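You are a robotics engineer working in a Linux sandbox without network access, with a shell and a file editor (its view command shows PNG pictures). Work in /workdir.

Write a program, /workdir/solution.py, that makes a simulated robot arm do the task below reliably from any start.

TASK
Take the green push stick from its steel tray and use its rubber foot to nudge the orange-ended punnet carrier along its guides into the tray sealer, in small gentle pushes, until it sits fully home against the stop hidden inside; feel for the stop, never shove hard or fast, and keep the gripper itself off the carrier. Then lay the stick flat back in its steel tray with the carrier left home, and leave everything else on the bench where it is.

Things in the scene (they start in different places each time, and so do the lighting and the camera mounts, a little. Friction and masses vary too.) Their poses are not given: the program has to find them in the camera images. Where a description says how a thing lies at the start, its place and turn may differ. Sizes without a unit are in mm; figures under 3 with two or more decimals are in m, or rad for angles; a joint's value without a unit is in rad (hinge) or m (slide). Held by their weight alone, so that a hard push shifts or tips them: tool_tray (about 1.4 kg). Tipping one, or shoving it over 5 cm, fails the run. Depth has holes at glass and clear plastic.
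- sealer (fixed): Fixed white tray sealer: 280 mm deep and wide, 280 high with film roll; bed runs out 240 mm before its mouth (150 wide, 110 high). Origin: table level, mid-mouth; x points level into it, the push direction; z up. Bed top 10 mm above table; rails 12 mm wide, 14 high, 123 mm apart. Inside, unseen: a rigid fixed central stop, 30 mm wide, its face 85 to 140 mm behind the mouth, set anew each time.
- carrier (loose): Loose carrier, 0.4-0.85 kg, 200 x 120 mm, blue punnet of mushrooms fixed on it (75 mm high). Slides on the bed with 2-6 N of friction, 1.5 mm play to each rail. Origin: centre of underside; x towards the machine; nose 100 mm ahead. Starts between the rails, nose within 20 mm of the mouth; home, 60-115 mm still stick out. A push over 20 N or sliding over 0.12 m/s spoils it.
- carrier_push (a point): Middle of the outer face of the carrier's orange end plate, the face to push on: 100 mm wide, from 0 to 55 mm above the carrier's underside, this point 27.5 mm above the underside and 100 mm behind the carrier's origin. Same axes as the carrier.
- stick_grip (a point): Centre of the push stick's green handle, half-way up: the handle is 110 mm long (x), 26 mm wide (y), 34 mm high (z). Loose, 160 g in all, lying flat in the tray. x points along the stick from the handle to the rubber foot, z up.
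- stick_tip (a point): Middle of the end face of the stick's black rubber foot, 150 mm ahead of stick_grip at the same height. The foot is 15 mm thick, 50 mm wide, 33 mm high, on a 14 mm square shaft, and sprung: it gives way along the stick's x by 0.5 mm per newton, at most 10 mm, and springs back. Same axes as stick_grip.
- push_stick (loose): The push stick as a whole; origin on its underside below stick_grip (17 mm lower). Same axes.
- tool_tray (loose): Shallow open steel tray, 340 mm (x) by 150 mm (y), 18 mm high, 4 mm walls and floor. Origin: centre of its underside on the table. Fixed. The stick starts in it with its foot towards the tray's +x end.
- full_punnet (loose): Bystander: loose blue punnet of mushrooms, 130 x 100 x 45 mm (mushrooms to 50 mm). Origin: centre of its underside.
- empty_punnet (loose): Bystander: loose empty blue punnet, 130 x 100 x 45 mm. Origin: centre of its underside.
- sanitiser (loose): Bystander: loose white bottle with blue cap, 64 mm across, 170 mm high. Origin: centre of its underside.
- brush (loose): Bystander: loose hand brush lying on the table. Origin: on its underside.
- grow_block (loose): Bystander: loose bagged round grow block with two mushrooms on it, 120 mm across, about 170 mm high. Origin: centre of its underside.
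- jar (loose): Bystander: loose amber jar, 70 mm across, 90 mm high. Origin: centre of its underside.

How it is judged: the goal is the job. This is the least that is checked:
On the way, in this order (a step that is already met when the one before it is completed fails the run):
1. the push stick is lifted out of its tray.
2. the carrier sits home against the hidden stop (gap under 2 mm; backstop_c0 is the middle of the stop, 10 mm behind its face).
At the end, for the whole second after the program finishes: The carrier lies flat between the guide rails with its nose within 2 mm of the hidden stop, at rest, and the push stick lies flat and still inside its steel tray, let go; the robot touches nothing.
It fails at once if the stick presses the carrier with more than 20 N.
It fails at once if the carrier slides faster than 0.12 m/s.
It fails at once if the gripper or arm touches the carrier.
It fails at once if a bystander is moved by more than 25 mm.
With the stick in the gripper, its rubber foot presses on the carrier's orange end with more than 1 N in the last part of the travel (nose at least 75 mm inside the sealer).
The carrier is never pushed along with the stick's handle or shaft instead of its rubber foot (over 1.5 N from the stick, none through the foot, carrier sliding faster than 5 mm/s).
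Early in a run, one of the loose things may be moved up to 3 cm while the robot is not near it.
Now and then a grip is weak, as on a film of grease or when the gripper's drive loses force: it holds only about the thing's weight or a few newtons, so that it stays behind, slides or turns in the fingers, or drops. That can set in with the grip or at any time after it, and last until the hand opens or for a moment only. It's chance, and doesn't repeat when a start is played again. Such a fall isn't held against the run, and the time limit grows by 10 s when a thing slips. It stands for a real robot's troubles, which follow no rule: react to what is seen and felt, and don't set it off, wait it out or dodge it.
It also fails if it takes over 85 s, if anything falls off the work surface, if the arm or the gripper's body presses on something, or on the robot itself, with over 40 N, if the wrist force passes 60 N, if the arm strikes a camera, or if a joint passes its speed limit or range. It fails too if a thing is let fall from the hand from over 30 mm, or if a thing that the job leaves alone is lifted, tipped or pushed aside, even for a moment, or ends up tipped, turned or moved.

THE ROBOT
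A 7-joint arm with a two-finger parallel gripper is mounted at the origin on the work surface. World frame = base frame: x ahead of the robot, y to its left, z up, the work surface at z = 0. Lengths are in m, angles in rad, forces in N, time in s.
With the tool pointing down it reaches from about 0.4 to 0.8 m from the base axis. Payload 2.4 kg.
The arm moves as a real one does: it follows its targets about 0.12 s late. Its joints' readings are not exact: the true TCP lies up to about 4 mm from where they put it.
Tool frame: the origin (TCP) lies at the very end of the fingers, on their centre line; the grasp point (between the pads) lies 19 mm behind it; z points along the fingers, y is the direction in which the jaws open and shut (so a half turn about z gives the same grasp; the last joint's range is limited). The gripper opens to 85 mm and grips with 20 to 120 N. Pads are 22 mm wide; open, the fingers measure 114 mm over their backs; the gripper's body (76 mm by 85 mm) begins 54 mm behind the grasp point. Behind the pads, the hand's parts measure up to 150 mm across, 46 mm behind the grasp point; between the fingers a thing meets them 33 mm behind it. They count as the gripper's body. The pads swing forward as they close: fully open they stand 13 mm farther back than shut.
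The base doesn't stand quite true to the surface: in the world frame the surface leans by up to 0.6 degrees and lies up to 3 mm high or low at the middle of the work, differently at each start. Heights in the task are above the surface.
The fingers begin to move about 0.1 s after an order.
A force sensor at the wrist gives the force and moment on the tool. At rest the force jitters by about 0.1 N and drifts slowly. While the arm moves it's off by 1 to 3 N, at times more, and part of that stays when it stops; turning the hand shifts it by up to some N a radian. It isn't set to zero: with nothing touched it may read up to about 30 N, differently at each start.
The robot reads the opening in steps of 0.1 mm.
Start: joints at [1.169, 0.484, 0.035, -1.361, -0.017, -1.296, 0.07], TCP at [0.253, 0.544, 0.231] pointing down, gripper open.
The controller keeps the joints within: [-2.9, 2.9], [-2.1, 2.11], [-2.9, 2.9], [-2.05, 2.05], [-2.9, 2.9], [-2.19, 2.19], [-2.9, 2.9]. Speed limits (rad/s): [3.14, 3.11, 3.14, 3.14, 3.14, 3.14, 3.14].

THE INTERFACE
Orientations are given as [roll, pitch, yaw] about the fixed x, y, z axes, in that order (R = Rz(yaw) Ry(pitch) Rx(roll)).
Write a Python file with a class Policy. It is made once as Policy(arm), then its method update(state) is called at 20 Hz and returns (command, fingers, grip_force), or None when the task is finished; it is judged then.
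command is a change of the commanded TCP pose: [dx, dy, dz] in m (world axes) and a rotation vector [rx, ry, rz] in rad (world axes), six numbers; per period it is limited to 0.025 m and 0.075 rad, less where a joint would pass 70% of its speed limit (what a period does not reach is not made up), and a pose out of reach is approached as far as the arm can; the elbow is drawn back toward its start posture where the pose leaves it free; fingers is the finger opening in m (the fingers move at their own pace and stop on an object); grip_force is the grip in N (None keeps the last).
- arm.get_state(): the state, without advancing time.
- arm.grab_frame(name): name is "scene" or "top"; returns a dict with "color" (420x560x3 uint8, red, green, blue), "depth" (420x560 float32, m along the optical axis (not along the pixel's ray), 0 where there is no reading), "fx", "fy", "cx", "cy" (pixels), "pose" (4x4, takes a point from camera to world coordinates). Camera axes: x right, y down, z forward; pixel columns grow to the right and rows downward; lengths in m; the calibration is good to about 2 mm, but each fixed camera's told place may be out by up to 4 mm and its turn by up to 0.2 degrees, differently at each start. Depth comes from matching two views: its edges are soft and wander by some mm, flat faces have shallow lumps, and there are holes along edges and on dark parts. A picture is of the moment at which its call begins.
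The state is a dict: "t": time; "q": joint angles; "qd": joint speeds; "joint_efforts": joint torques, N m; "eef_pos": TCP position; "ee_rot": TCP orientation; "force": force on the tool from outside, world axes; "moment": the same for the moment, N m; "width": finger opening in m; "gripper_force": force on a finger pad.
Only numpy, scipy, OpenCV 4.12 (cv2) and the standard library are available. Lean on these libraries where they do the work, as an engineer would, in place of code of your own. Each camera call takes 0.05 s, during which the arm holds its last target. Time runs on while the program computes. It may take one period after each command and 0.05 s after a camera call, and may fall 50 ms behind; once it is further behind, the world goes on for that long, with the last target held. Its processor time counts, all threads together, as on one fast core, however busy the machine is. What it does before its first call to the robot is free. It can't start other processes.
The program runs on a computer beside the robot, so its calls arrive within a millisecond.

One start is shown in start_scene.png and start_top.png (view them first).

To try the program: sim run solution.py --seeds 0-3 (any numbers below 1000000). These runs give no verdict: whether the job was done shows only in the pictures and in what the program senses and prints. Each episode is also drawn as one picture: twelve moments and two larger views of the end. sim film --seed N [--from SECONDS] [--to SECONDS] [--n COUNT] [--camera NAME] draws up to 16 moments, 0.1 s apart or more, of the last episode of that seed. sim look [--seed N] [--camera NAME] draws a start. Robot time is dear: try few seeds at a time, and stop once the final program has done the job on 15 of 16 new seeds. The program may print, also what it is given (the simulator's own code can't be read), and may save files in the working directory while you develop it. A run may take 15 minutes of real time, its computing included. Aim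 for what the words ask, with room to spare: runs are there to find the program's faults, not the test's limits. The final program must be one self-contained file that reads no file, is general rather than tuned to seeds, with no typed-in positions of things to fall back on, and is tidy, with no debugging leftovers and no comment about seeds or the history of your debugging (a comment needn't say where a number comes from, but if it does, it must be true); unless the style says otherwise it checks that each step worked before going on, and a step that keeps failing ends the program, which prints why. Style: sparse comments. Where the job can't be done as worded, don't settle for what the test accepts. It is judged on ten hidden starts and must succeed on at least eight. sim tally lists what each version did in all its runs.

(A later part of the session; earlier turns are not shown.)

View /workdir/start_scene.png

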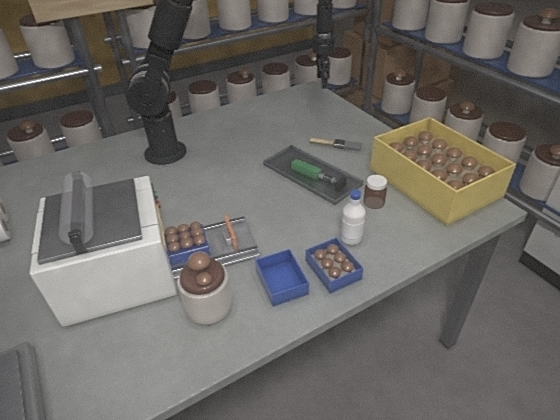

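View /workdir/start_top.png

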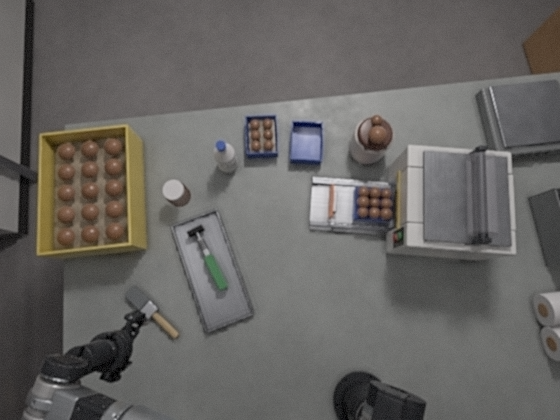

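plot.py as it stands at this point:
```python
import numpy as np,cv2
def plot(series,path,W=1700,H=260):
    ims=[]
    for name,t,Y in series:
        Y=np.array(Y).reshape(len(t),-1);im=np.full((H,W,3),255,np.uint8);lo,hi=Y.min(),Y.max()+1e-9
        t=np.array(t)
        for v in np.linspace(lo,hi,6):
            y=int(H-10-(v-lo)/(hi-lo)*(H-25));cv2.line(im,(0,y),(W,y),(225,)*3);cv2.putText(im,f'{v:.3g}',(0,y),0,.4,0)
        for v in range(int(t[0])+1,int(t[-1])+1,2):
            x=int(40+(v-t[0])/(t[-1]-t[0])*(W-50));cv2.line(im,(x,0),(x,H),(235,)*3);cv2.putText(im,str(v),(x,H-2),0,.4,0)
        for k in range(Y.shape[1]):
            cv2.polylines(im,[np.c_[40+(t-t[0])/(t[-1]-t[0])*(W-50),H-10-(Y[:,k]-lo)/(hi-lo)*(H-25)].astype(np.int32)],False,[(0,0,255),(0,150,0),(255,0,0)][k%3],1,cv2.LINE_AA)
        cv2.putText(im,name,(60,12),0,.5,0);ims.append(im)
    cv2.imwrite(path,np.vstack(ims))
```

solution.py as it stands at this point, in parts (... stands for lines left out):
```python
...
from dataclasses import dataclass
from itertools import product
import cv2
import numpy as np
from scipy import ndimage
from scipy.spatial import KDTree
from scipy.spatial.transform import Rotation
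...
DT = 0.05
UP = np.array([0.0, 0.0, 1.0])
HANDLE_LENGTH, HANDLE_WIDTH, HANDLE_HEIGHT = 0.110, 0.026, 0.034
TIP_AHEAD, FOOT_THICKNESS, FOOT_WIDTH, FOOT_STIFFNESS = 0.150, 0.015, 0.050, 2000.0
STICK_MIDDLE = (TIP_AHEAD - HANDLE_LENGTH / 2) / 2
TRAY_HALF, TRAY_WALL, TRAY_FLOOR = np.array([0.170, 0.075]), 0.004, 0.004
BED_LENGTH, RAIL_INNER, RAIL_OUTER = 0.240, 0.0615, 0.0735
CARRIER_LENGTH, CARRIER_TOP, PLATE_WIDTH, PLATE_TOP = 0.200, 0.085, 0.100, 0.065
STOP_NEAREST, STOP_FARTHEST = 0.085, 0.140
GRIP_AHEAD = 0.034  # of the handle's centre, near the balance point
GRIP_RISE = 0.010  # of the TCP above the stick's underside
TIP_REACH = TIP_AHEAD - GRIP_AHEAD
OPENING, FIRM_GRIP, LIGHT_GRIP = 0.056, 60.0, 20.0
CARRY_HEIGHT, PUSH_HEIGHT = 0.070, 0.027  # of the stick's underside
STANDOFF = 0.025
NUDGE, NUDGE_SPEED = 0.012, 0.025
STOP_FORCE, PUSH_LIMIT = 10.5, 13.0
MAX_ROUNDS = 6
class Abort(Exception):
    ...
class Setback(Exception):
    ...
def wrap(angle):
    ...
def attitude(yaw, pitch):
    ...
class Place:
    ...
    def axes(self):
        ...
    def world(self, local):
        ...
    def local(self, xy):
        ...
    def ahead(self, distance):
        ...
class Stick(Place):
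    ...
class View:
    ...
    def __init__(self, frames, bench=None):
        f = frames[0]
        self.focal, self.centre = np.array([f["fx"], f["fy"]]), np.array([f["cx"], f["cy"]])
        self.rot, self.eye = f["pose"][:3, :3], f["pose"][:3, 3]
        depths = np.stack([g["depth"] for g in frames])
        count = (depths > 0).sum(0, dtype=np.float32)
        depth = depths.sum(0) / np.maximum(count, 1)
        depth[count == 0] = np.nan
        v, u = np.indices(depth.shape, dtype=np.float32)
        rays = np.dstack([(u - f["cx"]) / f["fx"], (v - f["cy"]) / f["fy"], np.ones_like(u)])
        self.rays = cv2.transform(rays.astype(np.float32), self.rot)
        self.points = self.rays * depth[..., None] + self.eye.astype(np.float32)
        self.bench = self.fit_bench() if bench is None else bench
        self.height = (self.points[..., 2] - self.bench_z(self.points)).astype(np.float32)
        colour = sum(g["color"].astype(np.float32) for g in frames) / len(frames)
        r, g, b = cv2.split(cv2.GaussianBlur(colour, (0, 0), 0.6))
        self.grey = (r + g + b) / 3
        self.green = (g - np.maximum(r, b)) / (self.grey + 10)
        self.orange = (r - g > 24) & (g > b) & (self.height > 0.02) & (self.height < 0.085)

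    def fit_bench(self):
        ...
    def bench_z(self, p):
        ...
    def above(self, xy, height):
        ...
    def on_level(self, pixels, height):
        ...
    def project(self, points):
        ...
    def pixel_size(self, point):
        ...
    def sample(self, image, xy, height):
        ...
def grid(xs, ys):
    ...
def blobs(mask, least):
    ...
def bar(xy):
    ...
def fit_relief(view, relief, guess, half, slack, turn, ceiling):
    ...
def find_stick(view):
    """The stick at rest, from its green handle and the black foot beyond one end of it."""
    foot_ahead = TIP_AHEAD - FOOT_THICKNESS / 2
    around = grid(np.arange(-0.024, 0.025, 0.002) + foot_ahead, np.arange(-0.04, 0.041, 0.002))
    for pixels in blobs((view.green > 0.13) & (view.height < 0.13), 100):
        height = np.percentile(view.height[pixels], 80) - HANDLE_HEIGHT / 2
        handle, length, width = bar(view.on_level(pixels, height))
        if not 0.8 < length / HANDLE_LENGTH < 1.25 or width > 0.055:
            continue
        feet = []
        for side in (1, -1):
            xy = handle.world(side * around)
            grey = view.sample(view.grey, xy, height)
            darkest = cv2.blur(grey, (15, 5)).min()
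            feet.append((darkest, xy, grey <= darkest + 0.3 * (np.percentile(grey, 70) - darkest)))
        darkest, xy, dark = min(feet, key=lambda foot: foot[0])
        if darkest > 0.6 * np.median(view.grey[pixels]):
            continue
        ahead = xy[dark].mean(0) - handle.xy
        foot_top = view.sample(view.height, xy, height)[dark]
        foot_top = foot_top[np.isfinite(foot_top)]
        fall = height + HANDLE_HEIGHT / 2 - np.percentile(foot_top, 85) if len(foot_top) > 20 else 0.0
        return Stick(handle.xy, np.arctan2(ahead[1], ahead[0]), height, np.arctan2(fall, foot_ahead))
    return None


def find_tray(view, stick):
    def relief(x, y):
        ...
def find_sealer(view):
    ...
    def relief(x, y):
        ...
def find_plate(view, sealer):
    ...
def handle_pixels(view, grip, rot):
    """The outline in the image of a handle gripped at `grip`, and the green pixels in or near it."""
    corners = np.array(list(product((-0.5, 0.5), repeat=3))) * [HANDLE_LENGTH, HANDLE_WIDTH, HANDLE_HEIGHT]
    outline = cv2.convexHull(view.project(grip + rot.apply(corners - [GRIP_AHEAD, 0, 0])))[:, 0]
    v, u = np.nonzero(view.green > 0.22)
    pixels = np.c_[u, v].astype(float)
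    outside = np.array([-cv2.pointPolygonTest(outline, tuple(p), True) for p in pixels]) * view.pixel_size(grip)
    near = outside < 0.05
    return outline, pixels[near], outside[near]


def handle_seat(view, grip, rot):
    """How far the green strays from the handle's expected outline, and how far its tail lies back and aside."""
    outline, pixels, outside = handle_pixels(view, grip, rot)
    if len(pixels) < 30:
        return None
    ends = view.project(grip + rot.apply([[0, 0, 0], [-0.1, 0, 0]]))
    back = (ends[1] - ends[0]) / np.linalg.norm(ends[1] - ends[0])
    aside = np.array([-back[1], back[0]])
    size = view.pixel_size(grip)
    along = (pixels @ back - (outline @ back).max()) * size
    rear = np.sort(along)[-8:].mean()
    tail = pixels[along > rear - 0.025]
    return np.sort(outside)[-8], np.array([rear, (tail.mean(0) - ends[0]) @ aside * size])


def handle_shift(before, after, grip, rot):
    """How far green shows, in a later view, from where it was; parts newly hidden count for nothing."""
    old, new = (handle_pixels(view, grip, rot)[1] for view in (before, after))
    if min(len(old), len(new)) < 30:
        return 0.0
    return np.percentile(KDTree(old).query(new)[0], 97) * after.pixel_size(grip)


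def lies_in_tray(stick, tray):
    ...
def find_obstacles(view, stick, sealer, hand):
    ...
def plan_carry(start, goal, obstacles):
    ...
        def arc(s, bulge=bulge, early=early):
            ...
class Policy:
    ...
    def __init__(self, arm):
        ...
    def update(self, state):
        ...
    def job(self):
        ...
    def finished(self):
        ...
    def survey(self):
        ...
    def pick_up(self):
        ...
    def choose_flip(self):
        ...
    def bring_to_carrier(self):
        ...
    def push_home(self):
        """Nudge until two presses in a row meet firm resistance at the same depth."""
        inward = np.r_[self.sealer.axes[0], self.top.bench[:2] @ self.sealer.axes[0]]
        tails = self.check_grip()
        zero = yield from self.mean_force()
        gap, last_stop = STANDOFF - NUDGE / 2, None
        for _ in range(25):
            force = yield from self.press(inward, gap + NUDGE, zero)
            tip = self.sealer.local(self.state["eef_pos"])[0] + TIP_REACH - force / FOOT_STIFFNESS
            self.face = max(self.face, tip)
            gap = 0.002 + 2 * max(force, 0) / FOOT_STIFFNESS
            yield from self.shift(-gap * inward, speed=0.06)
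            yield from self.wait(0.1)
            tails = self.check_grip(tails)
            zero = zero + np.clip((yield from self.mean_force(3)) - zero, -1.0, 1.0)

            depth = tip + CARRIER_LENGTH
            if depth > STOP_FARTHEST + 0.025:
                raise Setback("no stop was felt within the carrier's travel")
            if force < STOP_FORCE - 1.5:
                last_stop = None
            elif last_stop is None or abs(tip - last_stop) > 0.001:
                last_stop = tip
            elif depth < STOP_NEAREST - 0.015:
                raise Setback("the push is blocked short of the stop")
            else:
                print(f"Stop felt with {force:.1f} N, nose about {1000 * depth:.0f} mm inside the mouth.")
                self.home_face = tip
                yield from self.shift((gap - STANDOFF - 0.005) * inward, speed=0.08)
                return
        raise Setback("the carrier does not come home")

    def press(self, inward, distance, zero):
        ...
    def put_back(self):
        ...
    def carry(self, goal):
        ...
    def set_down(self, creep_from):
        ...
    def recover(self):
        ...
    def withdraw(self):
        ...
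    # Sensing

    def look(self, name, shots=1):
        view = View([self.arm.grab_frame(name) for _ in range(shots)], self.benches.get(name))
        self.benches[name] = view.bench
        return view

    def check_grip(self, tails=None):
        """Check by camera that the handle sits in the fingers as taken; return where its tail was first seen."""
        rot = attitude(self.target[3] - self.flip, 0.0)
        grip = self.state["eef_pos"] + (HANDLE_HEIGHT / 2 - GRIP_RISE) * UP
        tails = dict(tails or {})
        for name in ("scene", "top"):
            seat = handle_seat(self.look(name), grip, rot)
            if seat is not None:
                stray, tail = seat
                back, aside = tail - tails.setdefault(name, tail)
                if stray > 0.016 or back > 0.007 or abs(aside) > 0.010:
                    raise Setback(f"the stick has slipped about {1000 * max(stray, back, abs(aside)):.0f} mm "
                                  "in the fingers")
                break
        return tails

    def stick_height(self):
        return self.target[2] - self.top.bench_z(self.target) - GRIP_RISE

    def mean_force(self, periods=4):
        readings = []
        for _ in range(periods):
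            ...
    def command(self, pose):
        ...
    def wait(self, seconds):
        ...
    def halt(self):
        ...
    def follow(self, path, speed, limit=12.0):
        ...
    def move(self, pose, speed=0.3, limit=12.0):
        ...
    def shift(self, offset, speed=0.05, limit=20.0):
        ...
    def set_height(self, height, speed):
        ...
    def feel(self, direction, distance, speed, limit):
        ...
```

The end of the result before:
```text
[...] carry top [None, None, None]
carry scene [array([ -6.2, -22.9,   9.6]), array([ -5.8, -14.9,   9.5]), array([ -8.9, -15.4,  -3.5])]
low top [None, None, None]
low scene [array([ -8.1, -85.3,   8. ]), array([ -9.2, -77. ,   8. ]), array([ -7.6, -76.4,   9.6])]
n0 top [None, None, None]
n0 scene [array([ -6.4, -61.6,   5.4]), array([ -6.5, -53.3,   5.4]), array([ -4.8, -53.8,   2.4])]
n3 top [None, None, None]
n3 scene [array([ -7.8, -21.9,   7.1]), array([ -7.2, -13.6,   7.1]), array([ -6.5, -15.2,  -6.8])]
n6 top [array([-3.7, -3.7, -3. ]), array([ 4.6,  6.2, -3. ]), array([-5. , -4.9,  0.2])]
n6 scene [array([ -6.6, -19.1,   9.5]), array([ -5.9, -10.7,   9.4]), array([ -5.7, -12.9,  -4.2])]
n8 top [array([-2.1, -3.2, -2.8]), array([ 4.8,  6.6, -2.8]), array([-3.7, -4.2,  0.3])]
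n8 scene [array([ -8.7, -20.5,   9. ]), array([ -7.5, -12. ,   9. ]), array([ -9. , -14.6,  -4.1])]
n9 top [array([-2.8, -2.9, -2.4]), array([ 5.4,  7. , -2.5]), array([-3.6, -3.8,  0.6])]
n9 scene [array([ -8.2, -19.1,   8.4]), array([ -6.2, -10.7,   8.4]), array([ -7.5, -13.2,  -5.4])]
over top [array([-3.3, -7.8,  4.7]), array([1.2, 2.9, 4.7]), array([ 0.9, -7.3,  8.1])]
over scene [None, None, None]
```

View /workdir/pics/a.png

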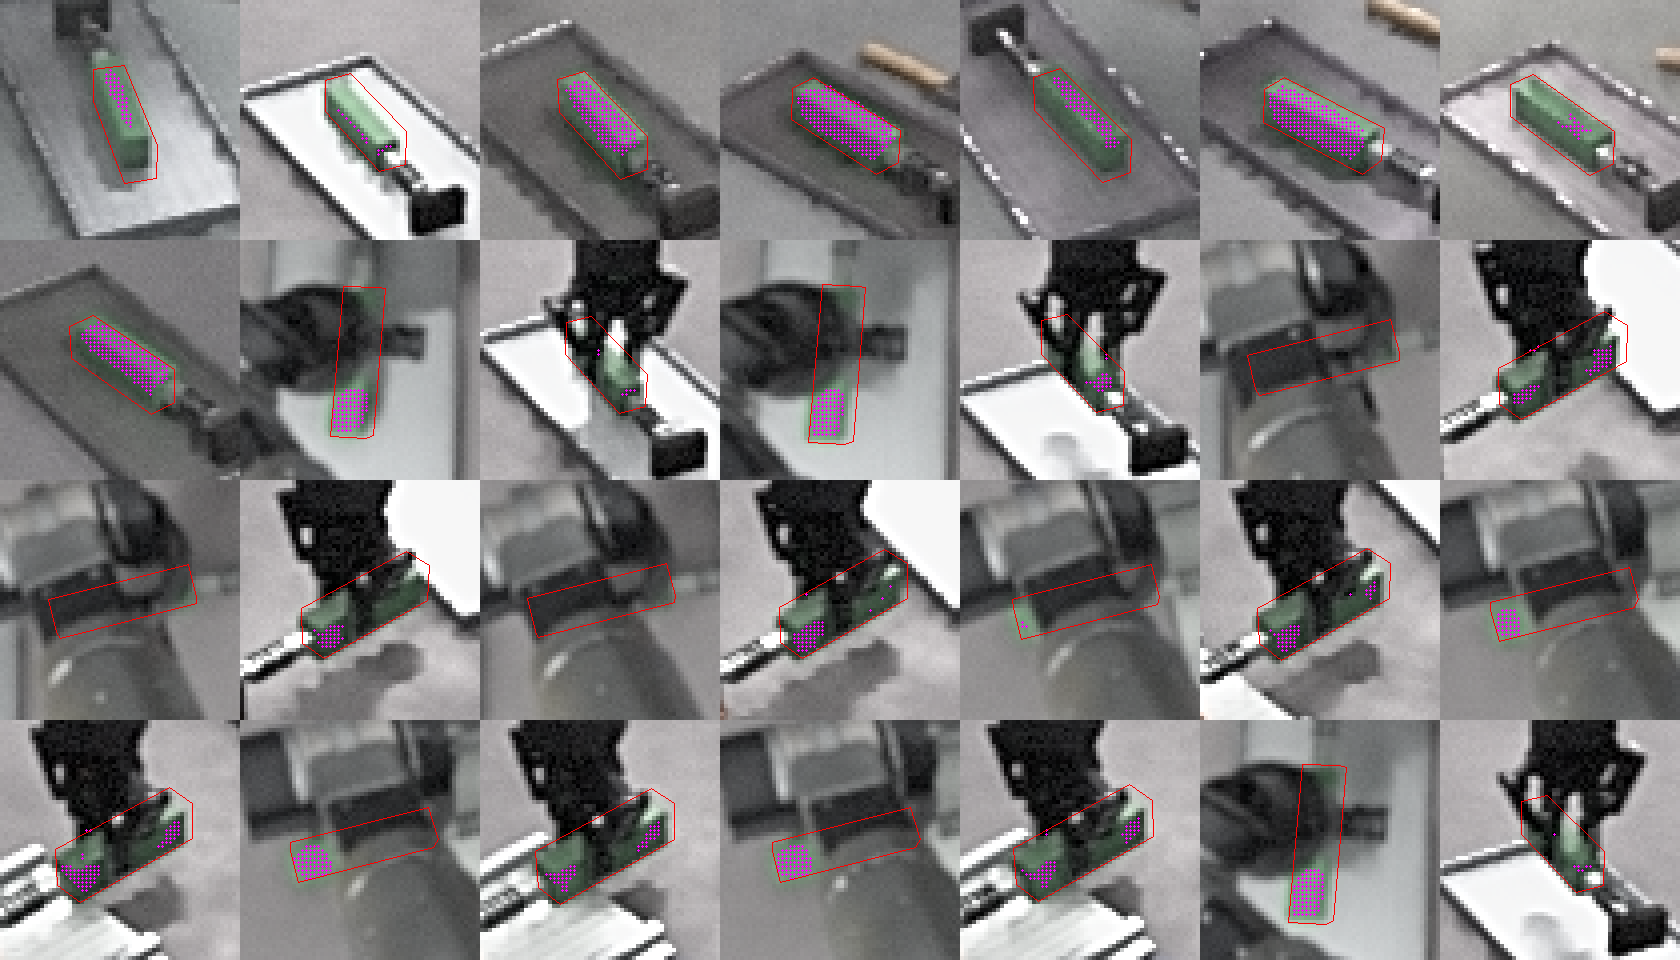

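```bash
cd /workdir; python3 - <<'E'
s=open('solution.py').read()
s=s.replace('''        r, g, b = cv2.split(cv2.GaussianBlur(colour, (0, 0), 0.6))
        self.grey = (r + g + b) / 3
        self.green = (g - np.maximum(r, b)) / (self.grey + 10)
''','''        r, g, b = cv2.split(cv2.GaussianBlur(colour, (0, 0), 0.6))
        self.grey = (r + g + b) / 3
        tint = np.median(colour[::4, ::4][np.abs(self.height[::4, ::4]) < 0.005], axis=0)
        self.green = g - np.maximum(r * tint[1] / tint[0], b * tint[1] / tint[2])
''')
s=s.replace('view.green > 0.13','view.green > 20').replace('view.green > 0.22','view.green > 12')
open('solution.py','w').write(s)
E
python3 t4.py
```

View /workdir/pics/a.png

```text
0 0.07 (0, 0) 0.0 [  3.6 -29.   -0.3] [  3.6 -29.4  -0.6]
1 0.07 (0, 0) 0.0 [ 0.8 -7.6 -2.9] [ 0.7 -7.6 -2.6]
2 0.07 (0, 0) 0.0 [ 1.3 -4.   3.3] [ 1.3 -4.   3.3]
3 0.07 (0, 0) 0.0 [ 1.9 -4.1  1.8] [ 1.9 -3.6  2. ]
4 0.07 (0, 0) 0.0 [  1.8 -18.2  -5.4] [  1.8 -17.6  -5.4]
5 0.07 (0, 0) 0.0 [ 1.4 -0.8  2.1] [ 1.4 -0.8  2.1]
6 0.07 (0, 0) 0.0 [ -3.1 -11.1   4. ] [ -3.1 -11.1   4.3]
7 0.07 (0, 0) 0.0 [ 6.5 -4.4  7.7] [ 5.6 -4.4  7.9]
grasp top [array([ 4.2, -0.4,  5.8]), array([ 8.6, 10.3,  5.8]), array([ 8.2, -0. ,  8.8])]
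grasp scene [array([ -6.3, -45.6,   3.7]), array([ -6.3, -39.3,   3.7]), array([ -4.2, -36.9,   6.5])]
lift top [array([4.4, 0.9, 6.7]), array([10.1, 11.6,  6.6]), array([ 7.3,  1.3, 10.1])]
lift scene [array([ -5.7, -45.1,   5. ]), array([ -5.8, -38.9,   4.9]), array([ -1.8, -37.4,   6.9])]
carry top [None, None, None]
carry scene [array([ -2.7, -16.1,   7.8]), array([-2.9, -8.1,  7.9]), array([ -1.8, -10.4,  -5.1])]
low top [None, None, None]
low scene [array([ -3.2, -14.7,   8.5]), array([-2.4, -6.7,  8.4]), array([-1.7, -8.6, -4.8])]
n0 top [None, None, None]
n0 scene [array([ -2. , -12.9,   7. ]), array([-1.3, -4.9,  6.9]), array([ 0.3, -7.3, -6.1])]
n3 top [array([ 3.7,  5.1, -3.9]), array([13.3, 15. , -3.9]), array([ 2.7,  3.2, -0.3])]
n3 scene [array([ -3. , -13. ,   5.6]), array([-1.9, -4.8,  5.6]), array([ 0.1, -8.3, -7.3])]
n6 top [array([ 4.6,  4.9, -3.4]), array([13.7, 14.8, -3.4]), array([ 3.1,  3.6, -0.2])]
n6 scene [array([ -2.3, -12.1,   5.7]), array([-1.9, -3.7,  5.8]), array([ 0.7, -7.6, -7.5])]
n8 top [array([ 4.9,  4.5, -3.2]), array([13.2, 14.4, -3.2]), array([ 3.3,  3.5, -0.1])]
n8 scene [array([ -1.1, -12.3,   4.6]), array([-1.5, -3.9,  4.6]), array([ 2.1, -8.4, -8.1])]
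n9 top [array([ 4.6,  3.9, -3. ]), array([12.3, 13.8, -3. ]), array([3.1, 3. , 0.2])]
n9 scene [array([ -2. , -11.6,   4.4]), array([-0.5, -3.1,  4.4]), array([ 2. , -7.5, -8.6])]
over top [array([3.8, 1. , 6.2]), array([10.1, 11.7,  6.2]), array([7.3, 1.4, 9.6])]
over scene [array([ -7.1, -45.1,   3.9]), array([ -7.1, -38.9,   3.9]), array([ -2.9, -37.5,   5.6])]
```

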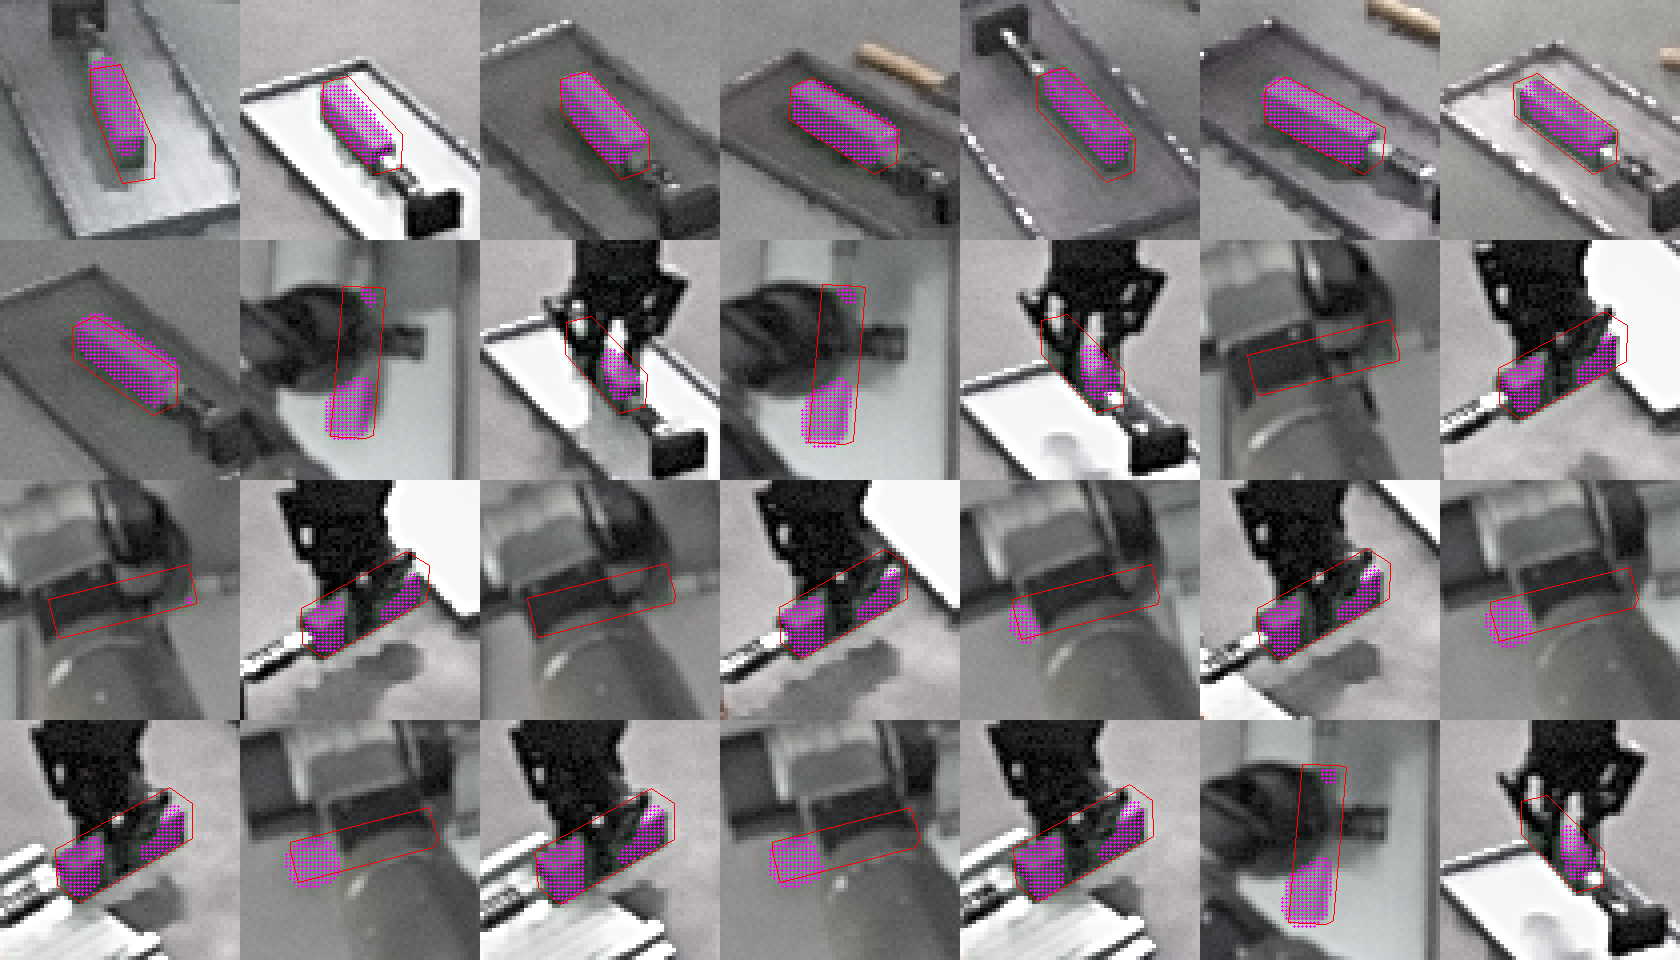

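```bash
cd /workdir; python3 - <<'E'
s=open('solution.py').read()
a=s.index('def handle_seat');b=s.index('def handle_shift')
s=s[:a]+'''def handle_seat(view, grip, rot):
    """How far green strays from the handle's expected outline, and its tail's place (back, aside) if in sight."""
    outline, pixels, outside = handle_pixels(view, grip, rot)
    if len(pixels) < 30:
        return 0.0, None
    ends = view.project(grip + rot.apply([[0, 0, 0], [-0.1, 0, 0]]))
    back = (ends[1] - ends[0]) / np.linalg.norm(ends[1] - ends[0])
    size = view.pixel_size(grip)
    along = (pixels @ back - (outline @ back).max()) * size
    rear = np.sort(along)[-8:].mean()
    aside = (pixels[along > rear - 0.025].mean(0) - ends[0]) @ [-back[1], back[0]] * size
    return np.sort(outside)[-8], np.array([max(rear, -0.015), aside]) if rear > -0.022 else None


'''+s[b:]
a=s.index('    def check_grip');b=s.index('    def stick_height')
s=s[:a]+'''    def check_grip(self, earlier=None):
        """Check by camera that the handle sits in the fingers as taken, and as at an earlier check."""
        rot = attitude(self.target[3] - self.flip, 0.0)
        grip = self.state["eef_pos"] + (HANDLE_HEIGHT / 2 - GRIP_RISE) * UP
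        for name in ("scene", "top"):
            stray, tail = handle_seat(self.look(name), grip, rot)
            if stray > 0.017:
                raise Setback(f"the handle is {1000 * stray:.0f} mm out of place in the fingers")
            if tail is not None:
                back, aside = tail - (earlier or {}).get(name, tail)
                if back > 0.006 or abs(aside) > 0.008:
                    raise Setback("the stick slips in the fingers")
                return {name: tail}
        return {}

'''+s[b:]
s=s.replace('tails = self.check_grip()','seat = self.check_grip()').replace('tails = self.check_grip(tails)','seat = self.check_grip(seat)')
open('solution.py','w').write(s)
E
cat > wrap.txt <<'E'

import pickle as _pk
np.set_printoptions(precision=1,suppress=True)
_P=Policy;_seat=handle_seat;_shift=handle_shift;SEATS=[]
def handle_seat(*a):
    r=_seat(*a);SEATS.append((round(float(r[0])*1e3),None if r[1] is None else tuple(int(x) for x in np.round(r[1]*1e3))));return r
def handle_shift(*a):
    r=_shift(*a);print('  shift',round(float(r)*1e3,1));return r
class Policy(_P):
    def __init__(s,arm):
        s.log=[];s.forces=[];s.frames=[];s.phase='';s.t0=0;s.fired=0;super().__init__(arm)
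    def survey(s):
        try: super().survey()
        finally: s.frames.append((s.top.grey.astype(np.uint8),s.top.height.astype(np.float16)))
        print(f"  survey t={s.state['t']:.1f} stick in tray frame {s.tray.local(s.stick.xy)*1e3} yaw {np.degrees(wrap(s.stick.yaw-s.tray.yaw)):.0f} h {s.stick.height*1e3:.1f} pitch {np.degrees(s.stick.pitch):.1f} nose {(s.face+.2)*1e3:.1f}")
    def press(s,*a):
        f=yield from super().press(*a);s.forces.append(f);return f
    def feel(s,*a,**k):
        r=yield from super().feel(*a,**k);print(f"  feel t={s.state['t']:.1f} -> {r and round(r*1e3,1)} h={s.stick_height()*1e3:.1f}");return r
    def mark(s,p): s.phase=p;s.t0=s.state['t']
    def pick_up(s): s.mark('pick');yield from super().pick_up()
    def bring_to_carrier(s): s.mark('bring');yield from super().bring_to_carrier()
    def push_home(s): s.mark('push');yield from super().push_home()
    def put_back(s): s.mark('back');yield from super().put_back()
    def withdraw(s): s.mark('withdraw');yield from super().withdraw()
    def update(s,st):
        r=super().update(st)
        s.log.append(dict(st,target=s.target.copy(),phase=s.phase))
        if r is None:
            print('  forces',np.array(s.forces));print('  seats',SEATS);print('  max|q7|',max(abs(l['q'][6]) for l in s.log).round(2),'max z carry',max(l['eef_pos'][2] for l in s.log if l['phase'] in('bring','back')).round(3))
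            k=int(s.sealer.xy[0]*1e4);print('  log',k);_pk.dump((s.log,(s.sealer.xy,s.sealer.yaw),s.frames),open(f'/workdir/data/r{k}.pkl','wb'))
            return None
        return inject(s,st,r)
def inject(s,st,r): return r
E
cat solution.py wrap.txt > dev.py; sim run dev.py --seeds 0-3
```

```text
seed 0: ran (40.96 s, 0.11 s of it while the program computed)
  peaks (forces smoothed over 0.04 s; joint_speed as a share of its limit): {'wrist_N': 17.01, 'joint_speed': 0.44}
  printed:
      survey t=0.0 stick in tray frame [-41.4  -0.8] yaw -4 h 21.5 pitch 1.9 nose 3.0
      shift 0.0
      feel t=6.0 -> None h=4.4
    Stop felt with 12.0 N, nose about 127 mm inside the mouth.
      feel t=36.0 -> 7.7 h=4.7
      survey t=39.5 stick in tray frame [-48.4  -0.4] yaw -0 h 21.3 pitch 1.0 nose 130.0
    Done: the carrier is home and the stick is back in its tray.
      forces [ 1.3  1.2  1.6  1.3  1.2  1.4  1.5  1.   1.1  1.  10.3 12. ]
      seats [(1, None), (-1, (-2, -1)), (3, (-12, -11)), (3, (-13, -13)), (4, (-12, -13)), (3, (-12, -12)), (4, (-12, -12)), (5, (-11, -12)), (5, (-11, -12)), (5, (-10, -12)), (5, (-9, -11)), (5, (-8, -11)), (5, (-8, -11)), (5, (-9, -12)), (5, (-9, -12)), (5, (-9, -12))]
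      max|q7| 1.3 max z carry 0.085
      log 5020
seed 1: ran (39.35 s, 0.2 s of it while the program computed)
  peaks (forces smoothed over 0.04 s; joint_speed as a share of its limit): {'wrist_N': 11.35, 'joint_speed': 0.25}
  printed:
      survey t=0.0 stick in tray frame [-53.4  -2.2] yaw -5 h 20.0 pitch 0.2 nose 3.2
      shift 3.6
      feel t=5.8 -> None h=3.3
    Stop felt with 11.4 N, nose about 105 mm inside the mouth.
      feel t=34.6 -> 6.5 h=3.5
      survey t=37.9 stick in tray frame [-45.3   6.6] yaw -2 h 20.1 pitch 1.0 nose 102.6
    Done: the carrier is home and the stick is back in its tray.
      forces [ 1.3  1.   0.7  1.1  0.8  0.8  0.8  1.   7.2 10.8 11.4]
      seats [(-3, None), (5, (0, 6)), (-2, (-15, 4)), (-4, (-15, 5)), (-3, (-12, 3)), (-4, (-13, 3)), (-3, (-13, 2)), (-3, (-12, 1)), (-3, (-12, 1)), (-3, (-12, 1)), (-3, (-12, 1)), (-3, (-12, 1)), (-3, (-13, 0)), (-2, (-10, 0)), (-2, (-11, 0))]
      max|q7| 1.71 max z carry 0.085
      log 6072
seed 2: ran (42.46 s, 0.16 s of it while the program computed)
  peaks (forces smoothed over 0.04 s; joint_speed as a share of its limit): {'wrist_N': 12.95, 'joint_speed': 0.25}
  printed:
      survey t=0.0 stick in tray frame [-9.2  7. ] yaw -6 h 20.3 pitch 1.1 nose -6.9
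      shift 0.0
      feel t=6.0 -> None h=3.1
    Stop felt with 11.2 N, nose about 124 mm inside the mouth.
      feel t=37.9 -> 6.0 h=3.0
      survey t=41.0 stick in tray frame [-47.7  -2.2] yaw -0 h 19.5 pitch 1.0 nose 116.6
    Done: the carrier is home and the stick is back in its tray.
      forces [ 1.1  1.2  1.6  1.3  1.2  1.1  1.1  1.5  0.9  1.1  5.4 11.  11.2]
      seats [(-4, (-12, 9)), (2, (2, -3)), (5, (4, -3)), (2, (3, -3)), (3, (3, -3)), (3, (4, -3)), (2, (3, -3)), (3, (3, -3)), (4, (4, -3)), (3, (4, -3)), (5, (5, -3)), (4, (4, -2)), (4, (5, -2)), (5, (5, -2)), (4, (4, -2)), (4, (4, -2))]
      max|q7| 1.86 max z carry 0.084
      log 5124
seed 3: ran (36.21 s, 0.11 s of it while the program computed)
  peaks (forces smoothed over 0.04 s; joint_speed as a share of its limit): {'wrist_N': 11.6, 'joint_speed': 0.24}
  printed:
      survey t=0.0 stick in tray frame [-47.4   3.4] yaw -4 h 20.8 pitch 2.1 nose 7.0
      shift 0.0
      feel t=5.4 -> None h=3.5
    Stop felt with 11.0 N, nose about 82 mm inside the mouth.
      feel t=31.8 -> 6.3 h=3.3
      survey t=34.8 stick in tray frame [-47.   -3.9] yaw 0 h 20.8 pitch 1.6 nose 87.2
    Done: the carrier is home and the stick is back in its tray.
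      forces [ 1.6  1.6  1.7  1.7  1.5  1.7  8.  11.3 11. ]
      seats [(1, (-4, -5)), (0, (-6, -2)), (1, (-6, -2)), (0, (-6, -2)), (1, (-5, -3)), (1, (-6, -2)), (1, (-5, -2)), (1, (-6, -3)), (1, (-5, -3)), (2, (-5, -2)), (1, (-6, -2)), (1, (-6, -2))]
      max|q7| 1.82 max z carry 0.078
      log 5484
seed 0 drawn, picture: /workdir/pics/film_14_0.png
seed 1 drawn, picture: /workdir/pics/film_14_1.png
seed 2 drawn, picture: /workdir/pics/film_14_2.png
seed 3 drawn, picture: /workdir/pics/film_14_3.png
4 run
```

View /workdir/pics/film_14_2.png

```bash
cd /workdir; cat > t5.py <<'E'
import pickle,sys
from solution import *
from plot import plot
S=[]
for k in sys.argv[1:]:
    log,se,_=pickle.load(open(f'data/r{k}.pkl','rb'))
    se=Place(*se);A=np.eye(3);A[:2,:2]=se.axes
    t=np.array([l['t'] for l in log]);g=lambda k:np.array([l[k] for l in log])
    F=(g('force')-g('force')[0])@A.T;m=g('phase')=='push';V=np.gradient(g('eef_pos')@A[0],t)
    S+=[('F '+k,t,F),('v',t[m],np.clip(V[m],-.06,.06)*1e3)]
plot(S,'pics/b.png',H=230)
E
python3 t5.py 5020 5124 5484
```

View /workdir/pics/b.png

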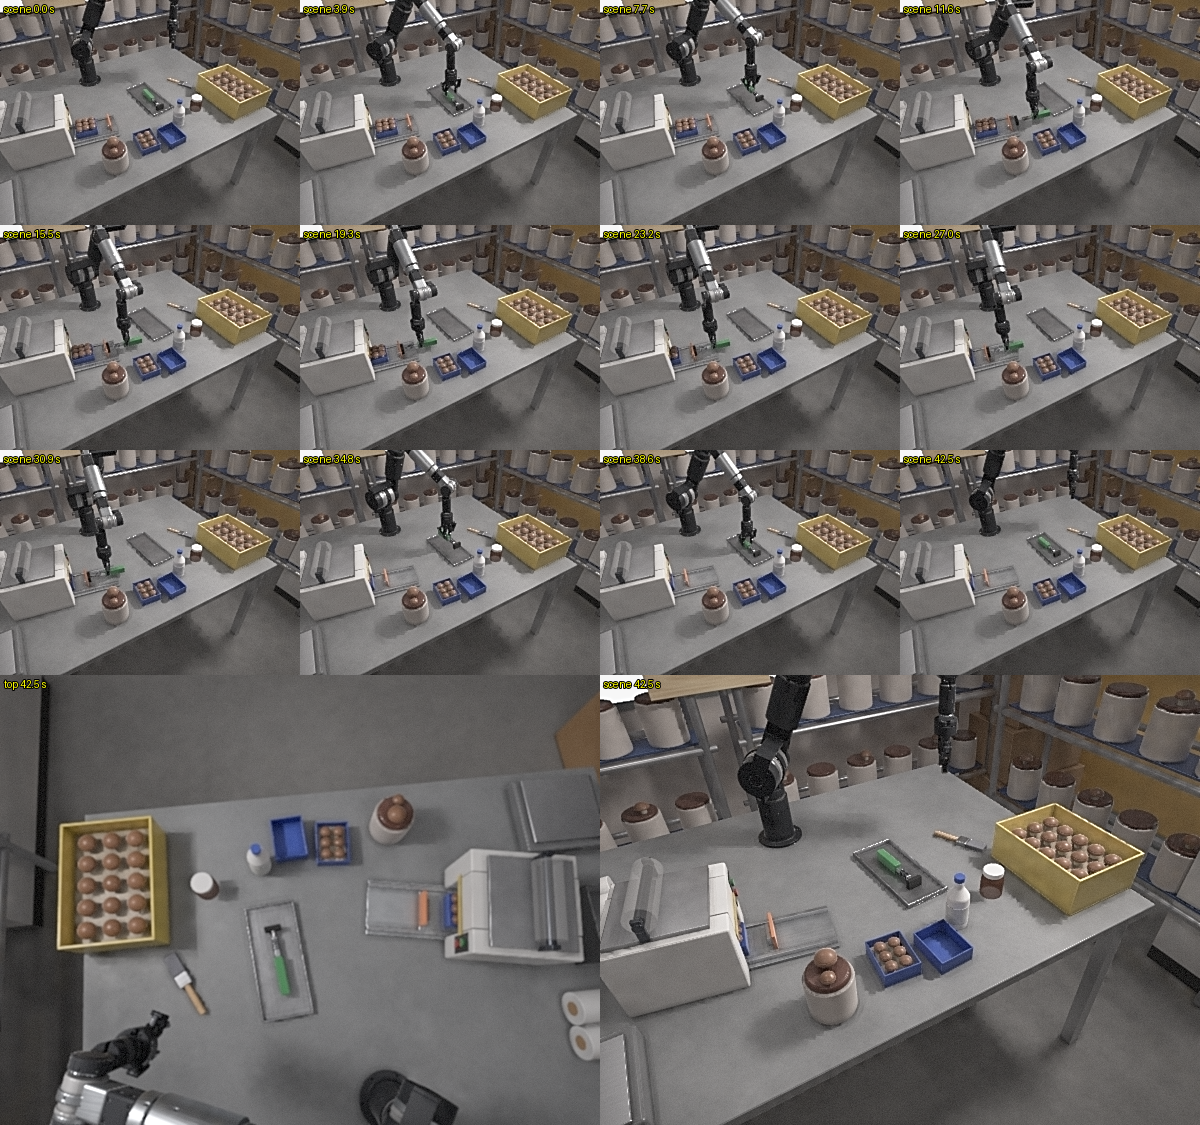

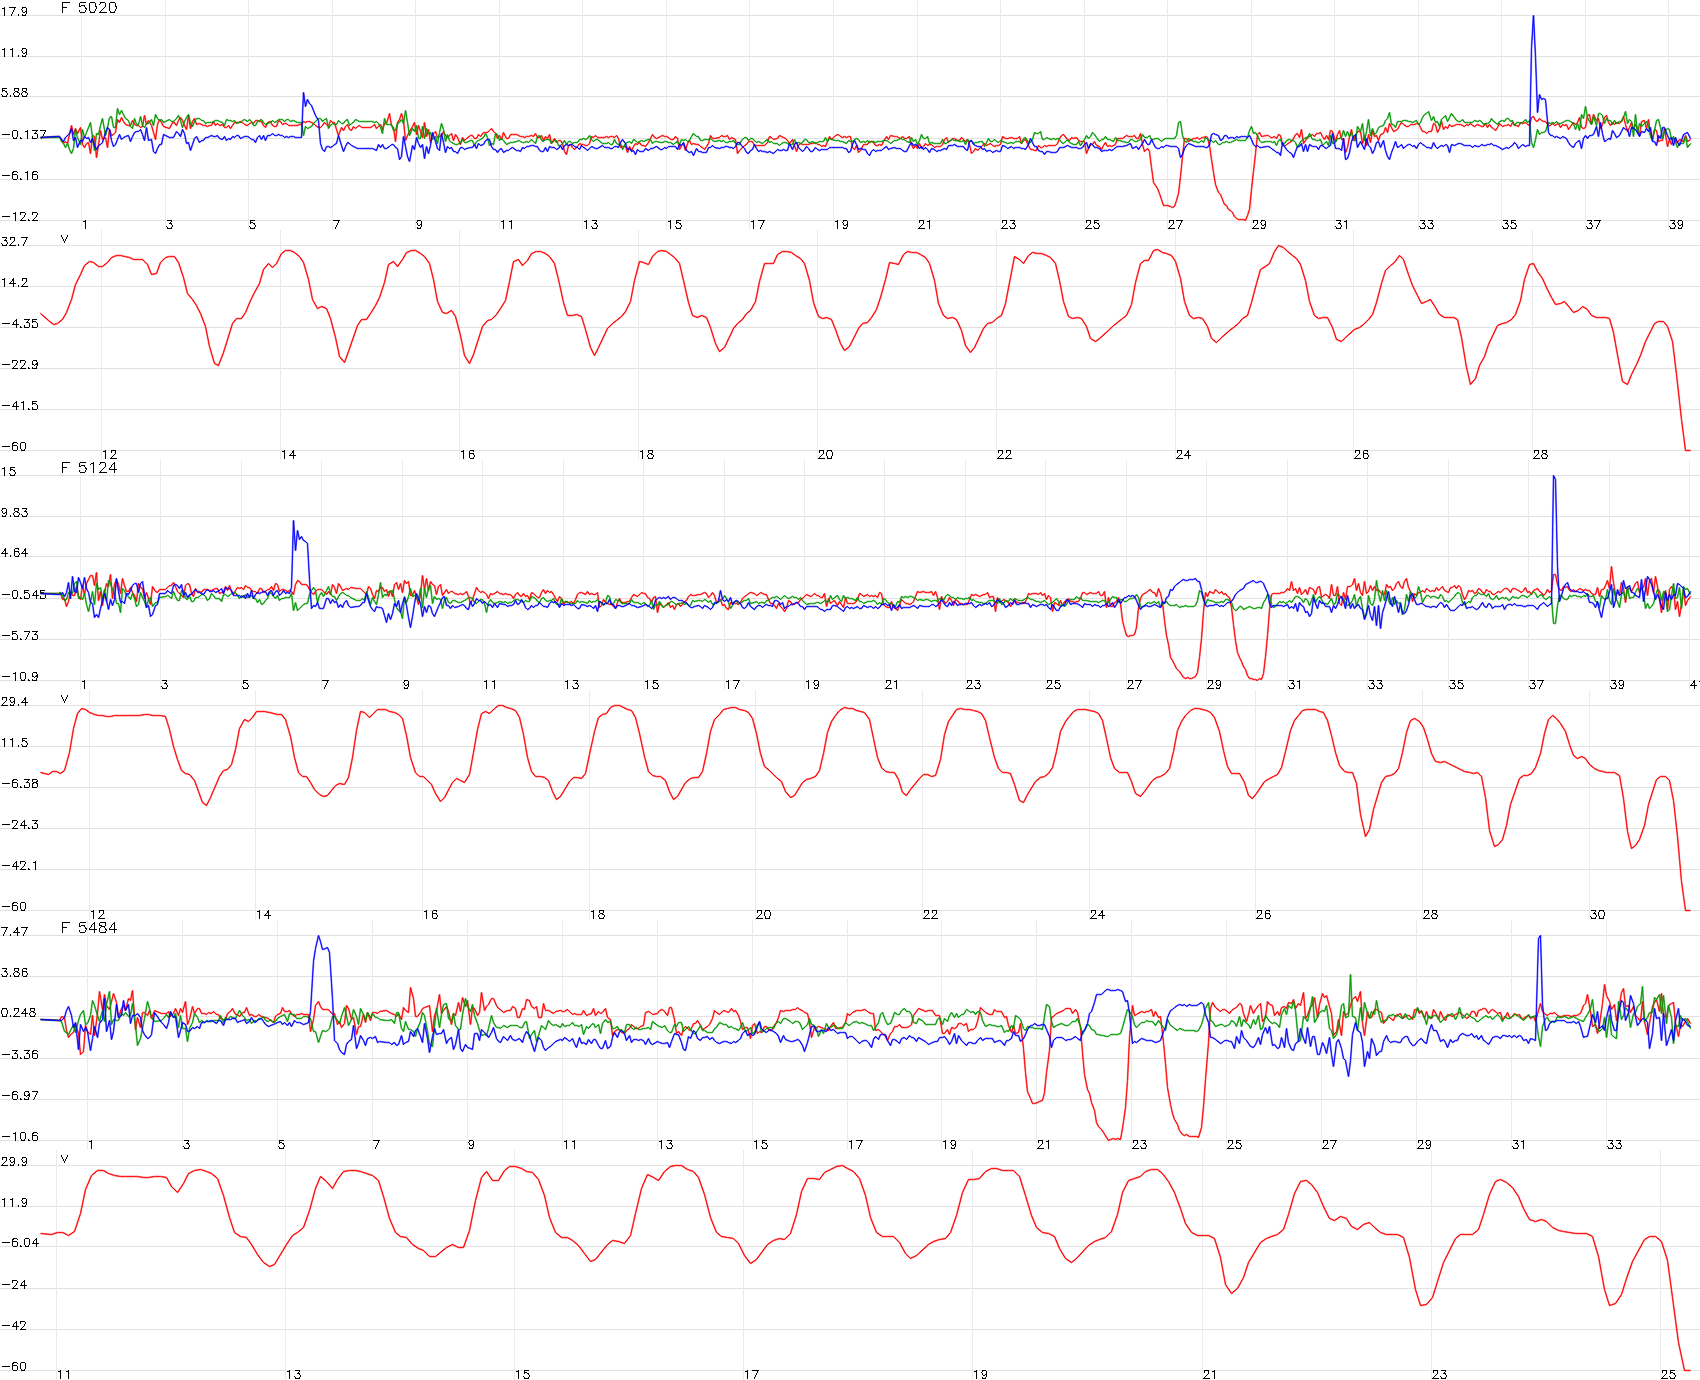

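```bash
cd /workdir; cat > mk.sh <<'E'
# mk.sh name phase delay kind
cat solution.py wrap.txt > $1.py
cat >> $1.py <<F
def inject(s,st,r):
    if not s.fired and s.phase=='$2' and st['t']-s.t0>$3: s.fired=st['t'];print('  INJECT $4',st['t'])
    if s.fired>0:
        if '$4'=='drop':
            if st['t']-s.fired<.12: return r[0],.029,r[2]
        else:
            if r[1]>0 : s.fired=-1
            else:
                if abs(st['t']-s.fired-.5)<.03: print('  pad',st['gripper_force'],st['width'])
                return r[0],$5,r[2]
    return r
F
E
sh mk.sh fa bring 1.2 drop 0; sh mk.sh fb push 6 loose 0.0259; sh mk.sh fc back 1.6 drop 0; sh mk.sh fd bring 2.0 drop 0
sim run fa.py --seeds 4; sim run fb.py --seeds 5; sim run fc.py --seeds 6;  sim run fd.py --seeds 7
```

```text
seed 4: ran (65.13 s, 0.08 s of it while the program computed)
  peaks (forces smoothed over 0.04 s; joint_speed as a share of its limit): {'wrist_N': 37.08, 'joint_speed': 0.44}
  printed:
      survey t=0.0 stick in tray frame [-47.1 -20. ] yaw 5 h 20.0 pitch 0.4 nose 11.0
      shift 0.0
      feel t=5.9 -> None h=2.8
      INJECT drop 8.8833
    Setback at 9.2 s: the handle has left the fingers.
      survey t=14.3 stick in tray frame [-151.    80.9] yaw 59 h 34.0 pitch 7.7 nose 11.0
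      shift 0.0
      feel t=21.0 -> None h=12.4
    Setback at 22.2 s: the handle has left the fingers.
      survey t=26.8 stick in tray frame [-151.3   82.5] yaw 56 h 34.0 pitch 7.6 nose 11.0
      shift 0.0
      feel t=33.5 -> None h=12.4
    Stop felt with 11.6 N, nose about 116 mm inside the mouth.
      feel t=60.3 -> 6.6 h=3.6
      survey t=63.7 stick in tray frame [-51.4   2.4] yaw 1 h 20.4 pitch 0.6 nose 114.1
    Done: the carrier is home and the stick is back in its tray.
      forces [ 0.8  1.   0.7  0.8  0.7  0.7  0.9  1.   0.9 11.9 11.6]
      seats [(-2, (-15, -5)), (0, (-5, -8)), (2, (-4, -11)), (2, (-5, -10)), (3, (-6, -11)), (3, (-5, -12)), (3, (-3, -11)), (3, (-4, -12)), (3, (-5, -11)), (4, (-3, -10)), (3, (-2, -11)), (4, (-2, -11)), (4, (-3, -12)), (4, (-2, -12)), (4, (-3, -12))]
      max|q7| 1.35 max z carry 0.085
      log 5474
seed 4 drawn, picture: /workdir/pics/film_15_4.png
1 run
seed 5: ran (39.63 s, 0.08 s of it while the program computed)
  peaks (forces smoothed over 0.04 s; joint_speed as a share of its limit): {'wrist_N': 11.21, 'joint_speed': 0.28}
  printed:
      survey t=0.0 stick in tray frame [-15.1 -10.5] yaw 7 h 20.9 pitch 1.2 nose -16.9
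      shift 0.0
      feel t=5.7 -> None h=3.8
      INJECT loose 17.5833
      pad 13.071534633636475 0.025955
    Stop felt with 10.8 N, nose about 87 mm inside the mouth.
      feel t=35.2 -> 7.3 h=4.3
      survey t=38.2 stick in tray frame [-46.3  -0.7] yaw -1 h 20.9 pitch 2.0 nose 88.7
    Done: the carrier is home and the stick is back in its tray.
      forces [ 1.   1.4  0.9  1.4  0.9  1.   1.5  1.4  3.6 11.3 10.8]
      seats [(1, (-1, 1)), (1, (-10, -5)), (0, (-10, -5)), (2, (-9, -5)), (2, (-8, -6)), (1, (-8, -6)), (1, (-8, -6)), (2, (-9, -7)), (2, (-7, -6)), (2, (-7, -6)), (2, (-6, -6)), (3, (-7, -6)), (3, (-6, -6)), (2, (-6, -6))]
      max|q7| 1.96 max z carry 0.082
      log 5598
seed 5 drawn, picture: /workdir/pics/film_16_5.png
1 run
seed 6: ran (54.13 s, 0.08 s of it while the program computed)
  peaks (forces smoothed over 0.04 s; joint_speed as a share of its limit): {'wrist_N': 10.93, 'joint_speed': 0.26}
  printed:
      survey t=0.0 stick in tray frame [-59.5  -8.5] yaw -2 h 21.7 pitch 2.2 nose 7.0
      shift 3.4
      feel t=5.6 -> None h=4.9
    Stop felt with 10.9 N, nose about 131 mm inside the mouth.
      INJECT drop 31.2833
    Setback at 31.5 s: the handle has left the fingers.
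      survey t=36.6 stick in tray frame [   6.5 -142.2] yaw -53 h 17.6 pitch 1.5 nose 139.3
      shift 0.0
      feel t=43.1 -> None h=0.7
      feel t=49.6 -> 9.2 h=6.2
      survey t=52.7 stick in tray frame [-47.3  -2.2] yaw 1 h 21.1 pitch 1.4 nose 139.2
    Done: the carrier is home and the stick is back in its tray.
      forces [ 1.   1.4  1.4  1.1  0.8  1.4  1.1  1.4  1.3  1.7 11.1 10.9]
      seats [(-4, None), (0, (-3, -2)), (-5, (-15, -6)), (-3, (-14, -5)), (-3, (-13, -6)), (-4, (-12, -5)), (-3, (-12, -6)), (-2, (-14, -5)), (-2, (-13, -7)), (-3, (-12, -7)), (-3, (-13, -7)), (-3, (-13, -6)), (-4, (-13, -7)), (-4, (-13, -6)), (-3, (-13, -6)), (-3, (-13, -6)), (-3, None), (0, None)]
      max|q7| 1.87 max z carry 0.085
      log 5696
seed 6 drawn, picture: /workdir/pics/film_17_6.png
1 run
seed 7: ran (53.94 s, 0.09 s of it while the program computed)
  peaks (forces smoothed over 0.04 s; joint_speed as a share of its limit): {'wrist_N': 11.25, 'joint_speed': 0.23}
  printed:
      survey t=0.0 stick in tray frame [-9.3  9. ] yaw 6 h 20.2 pitch 1.2 nose 9.0
      shift 0.0
      feel t=5.6 -> None h=2.9
      INJECT drop 9.4417
    Setback at 9.8 s: the handle has left the fingers.
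      survey t=16.2 stick in tray frame [ 131.4 -169.3] yaw -95 h 20.6 pitch -0.8 nose 9.0
      shift 0.0
      feel t=23.9 -> None h=3.9
    Stop felt with 11.3 N, nose about 98 mm inside the mouth.
      feel t=49.3 -> 8.4 h=5.4
      survey t=52.5 stick in tray frame [-51.6  -3.6] yaw 1 h 20.2 pitch 1.7 nose 97.7
    Done: the carrier is home and the stick is back in its tray.
      forces [ 1.   1.   1.2  1.2  1.3  1.4  1.2  7.8 11.1 11.3]
      seats [(0, (-9, -6)), (4, (1, -3)), (4, (1, -4)), (3, (0, -3)), (3, (0, -3)), (3, (0, -3)), (4, (0, -3)), (3, (1, -3)), (3, (1, -3)), (3, (1, -3)), (4, (1, -3)), (4, (2, -3)), (4, (2, -3)), (4, (2, -3))]
      max|q7| 1.87 max z carry 0.083
      log 4747
seed 7 drawn, picture: /workdir/pics/film_18_7.png
1 run
```

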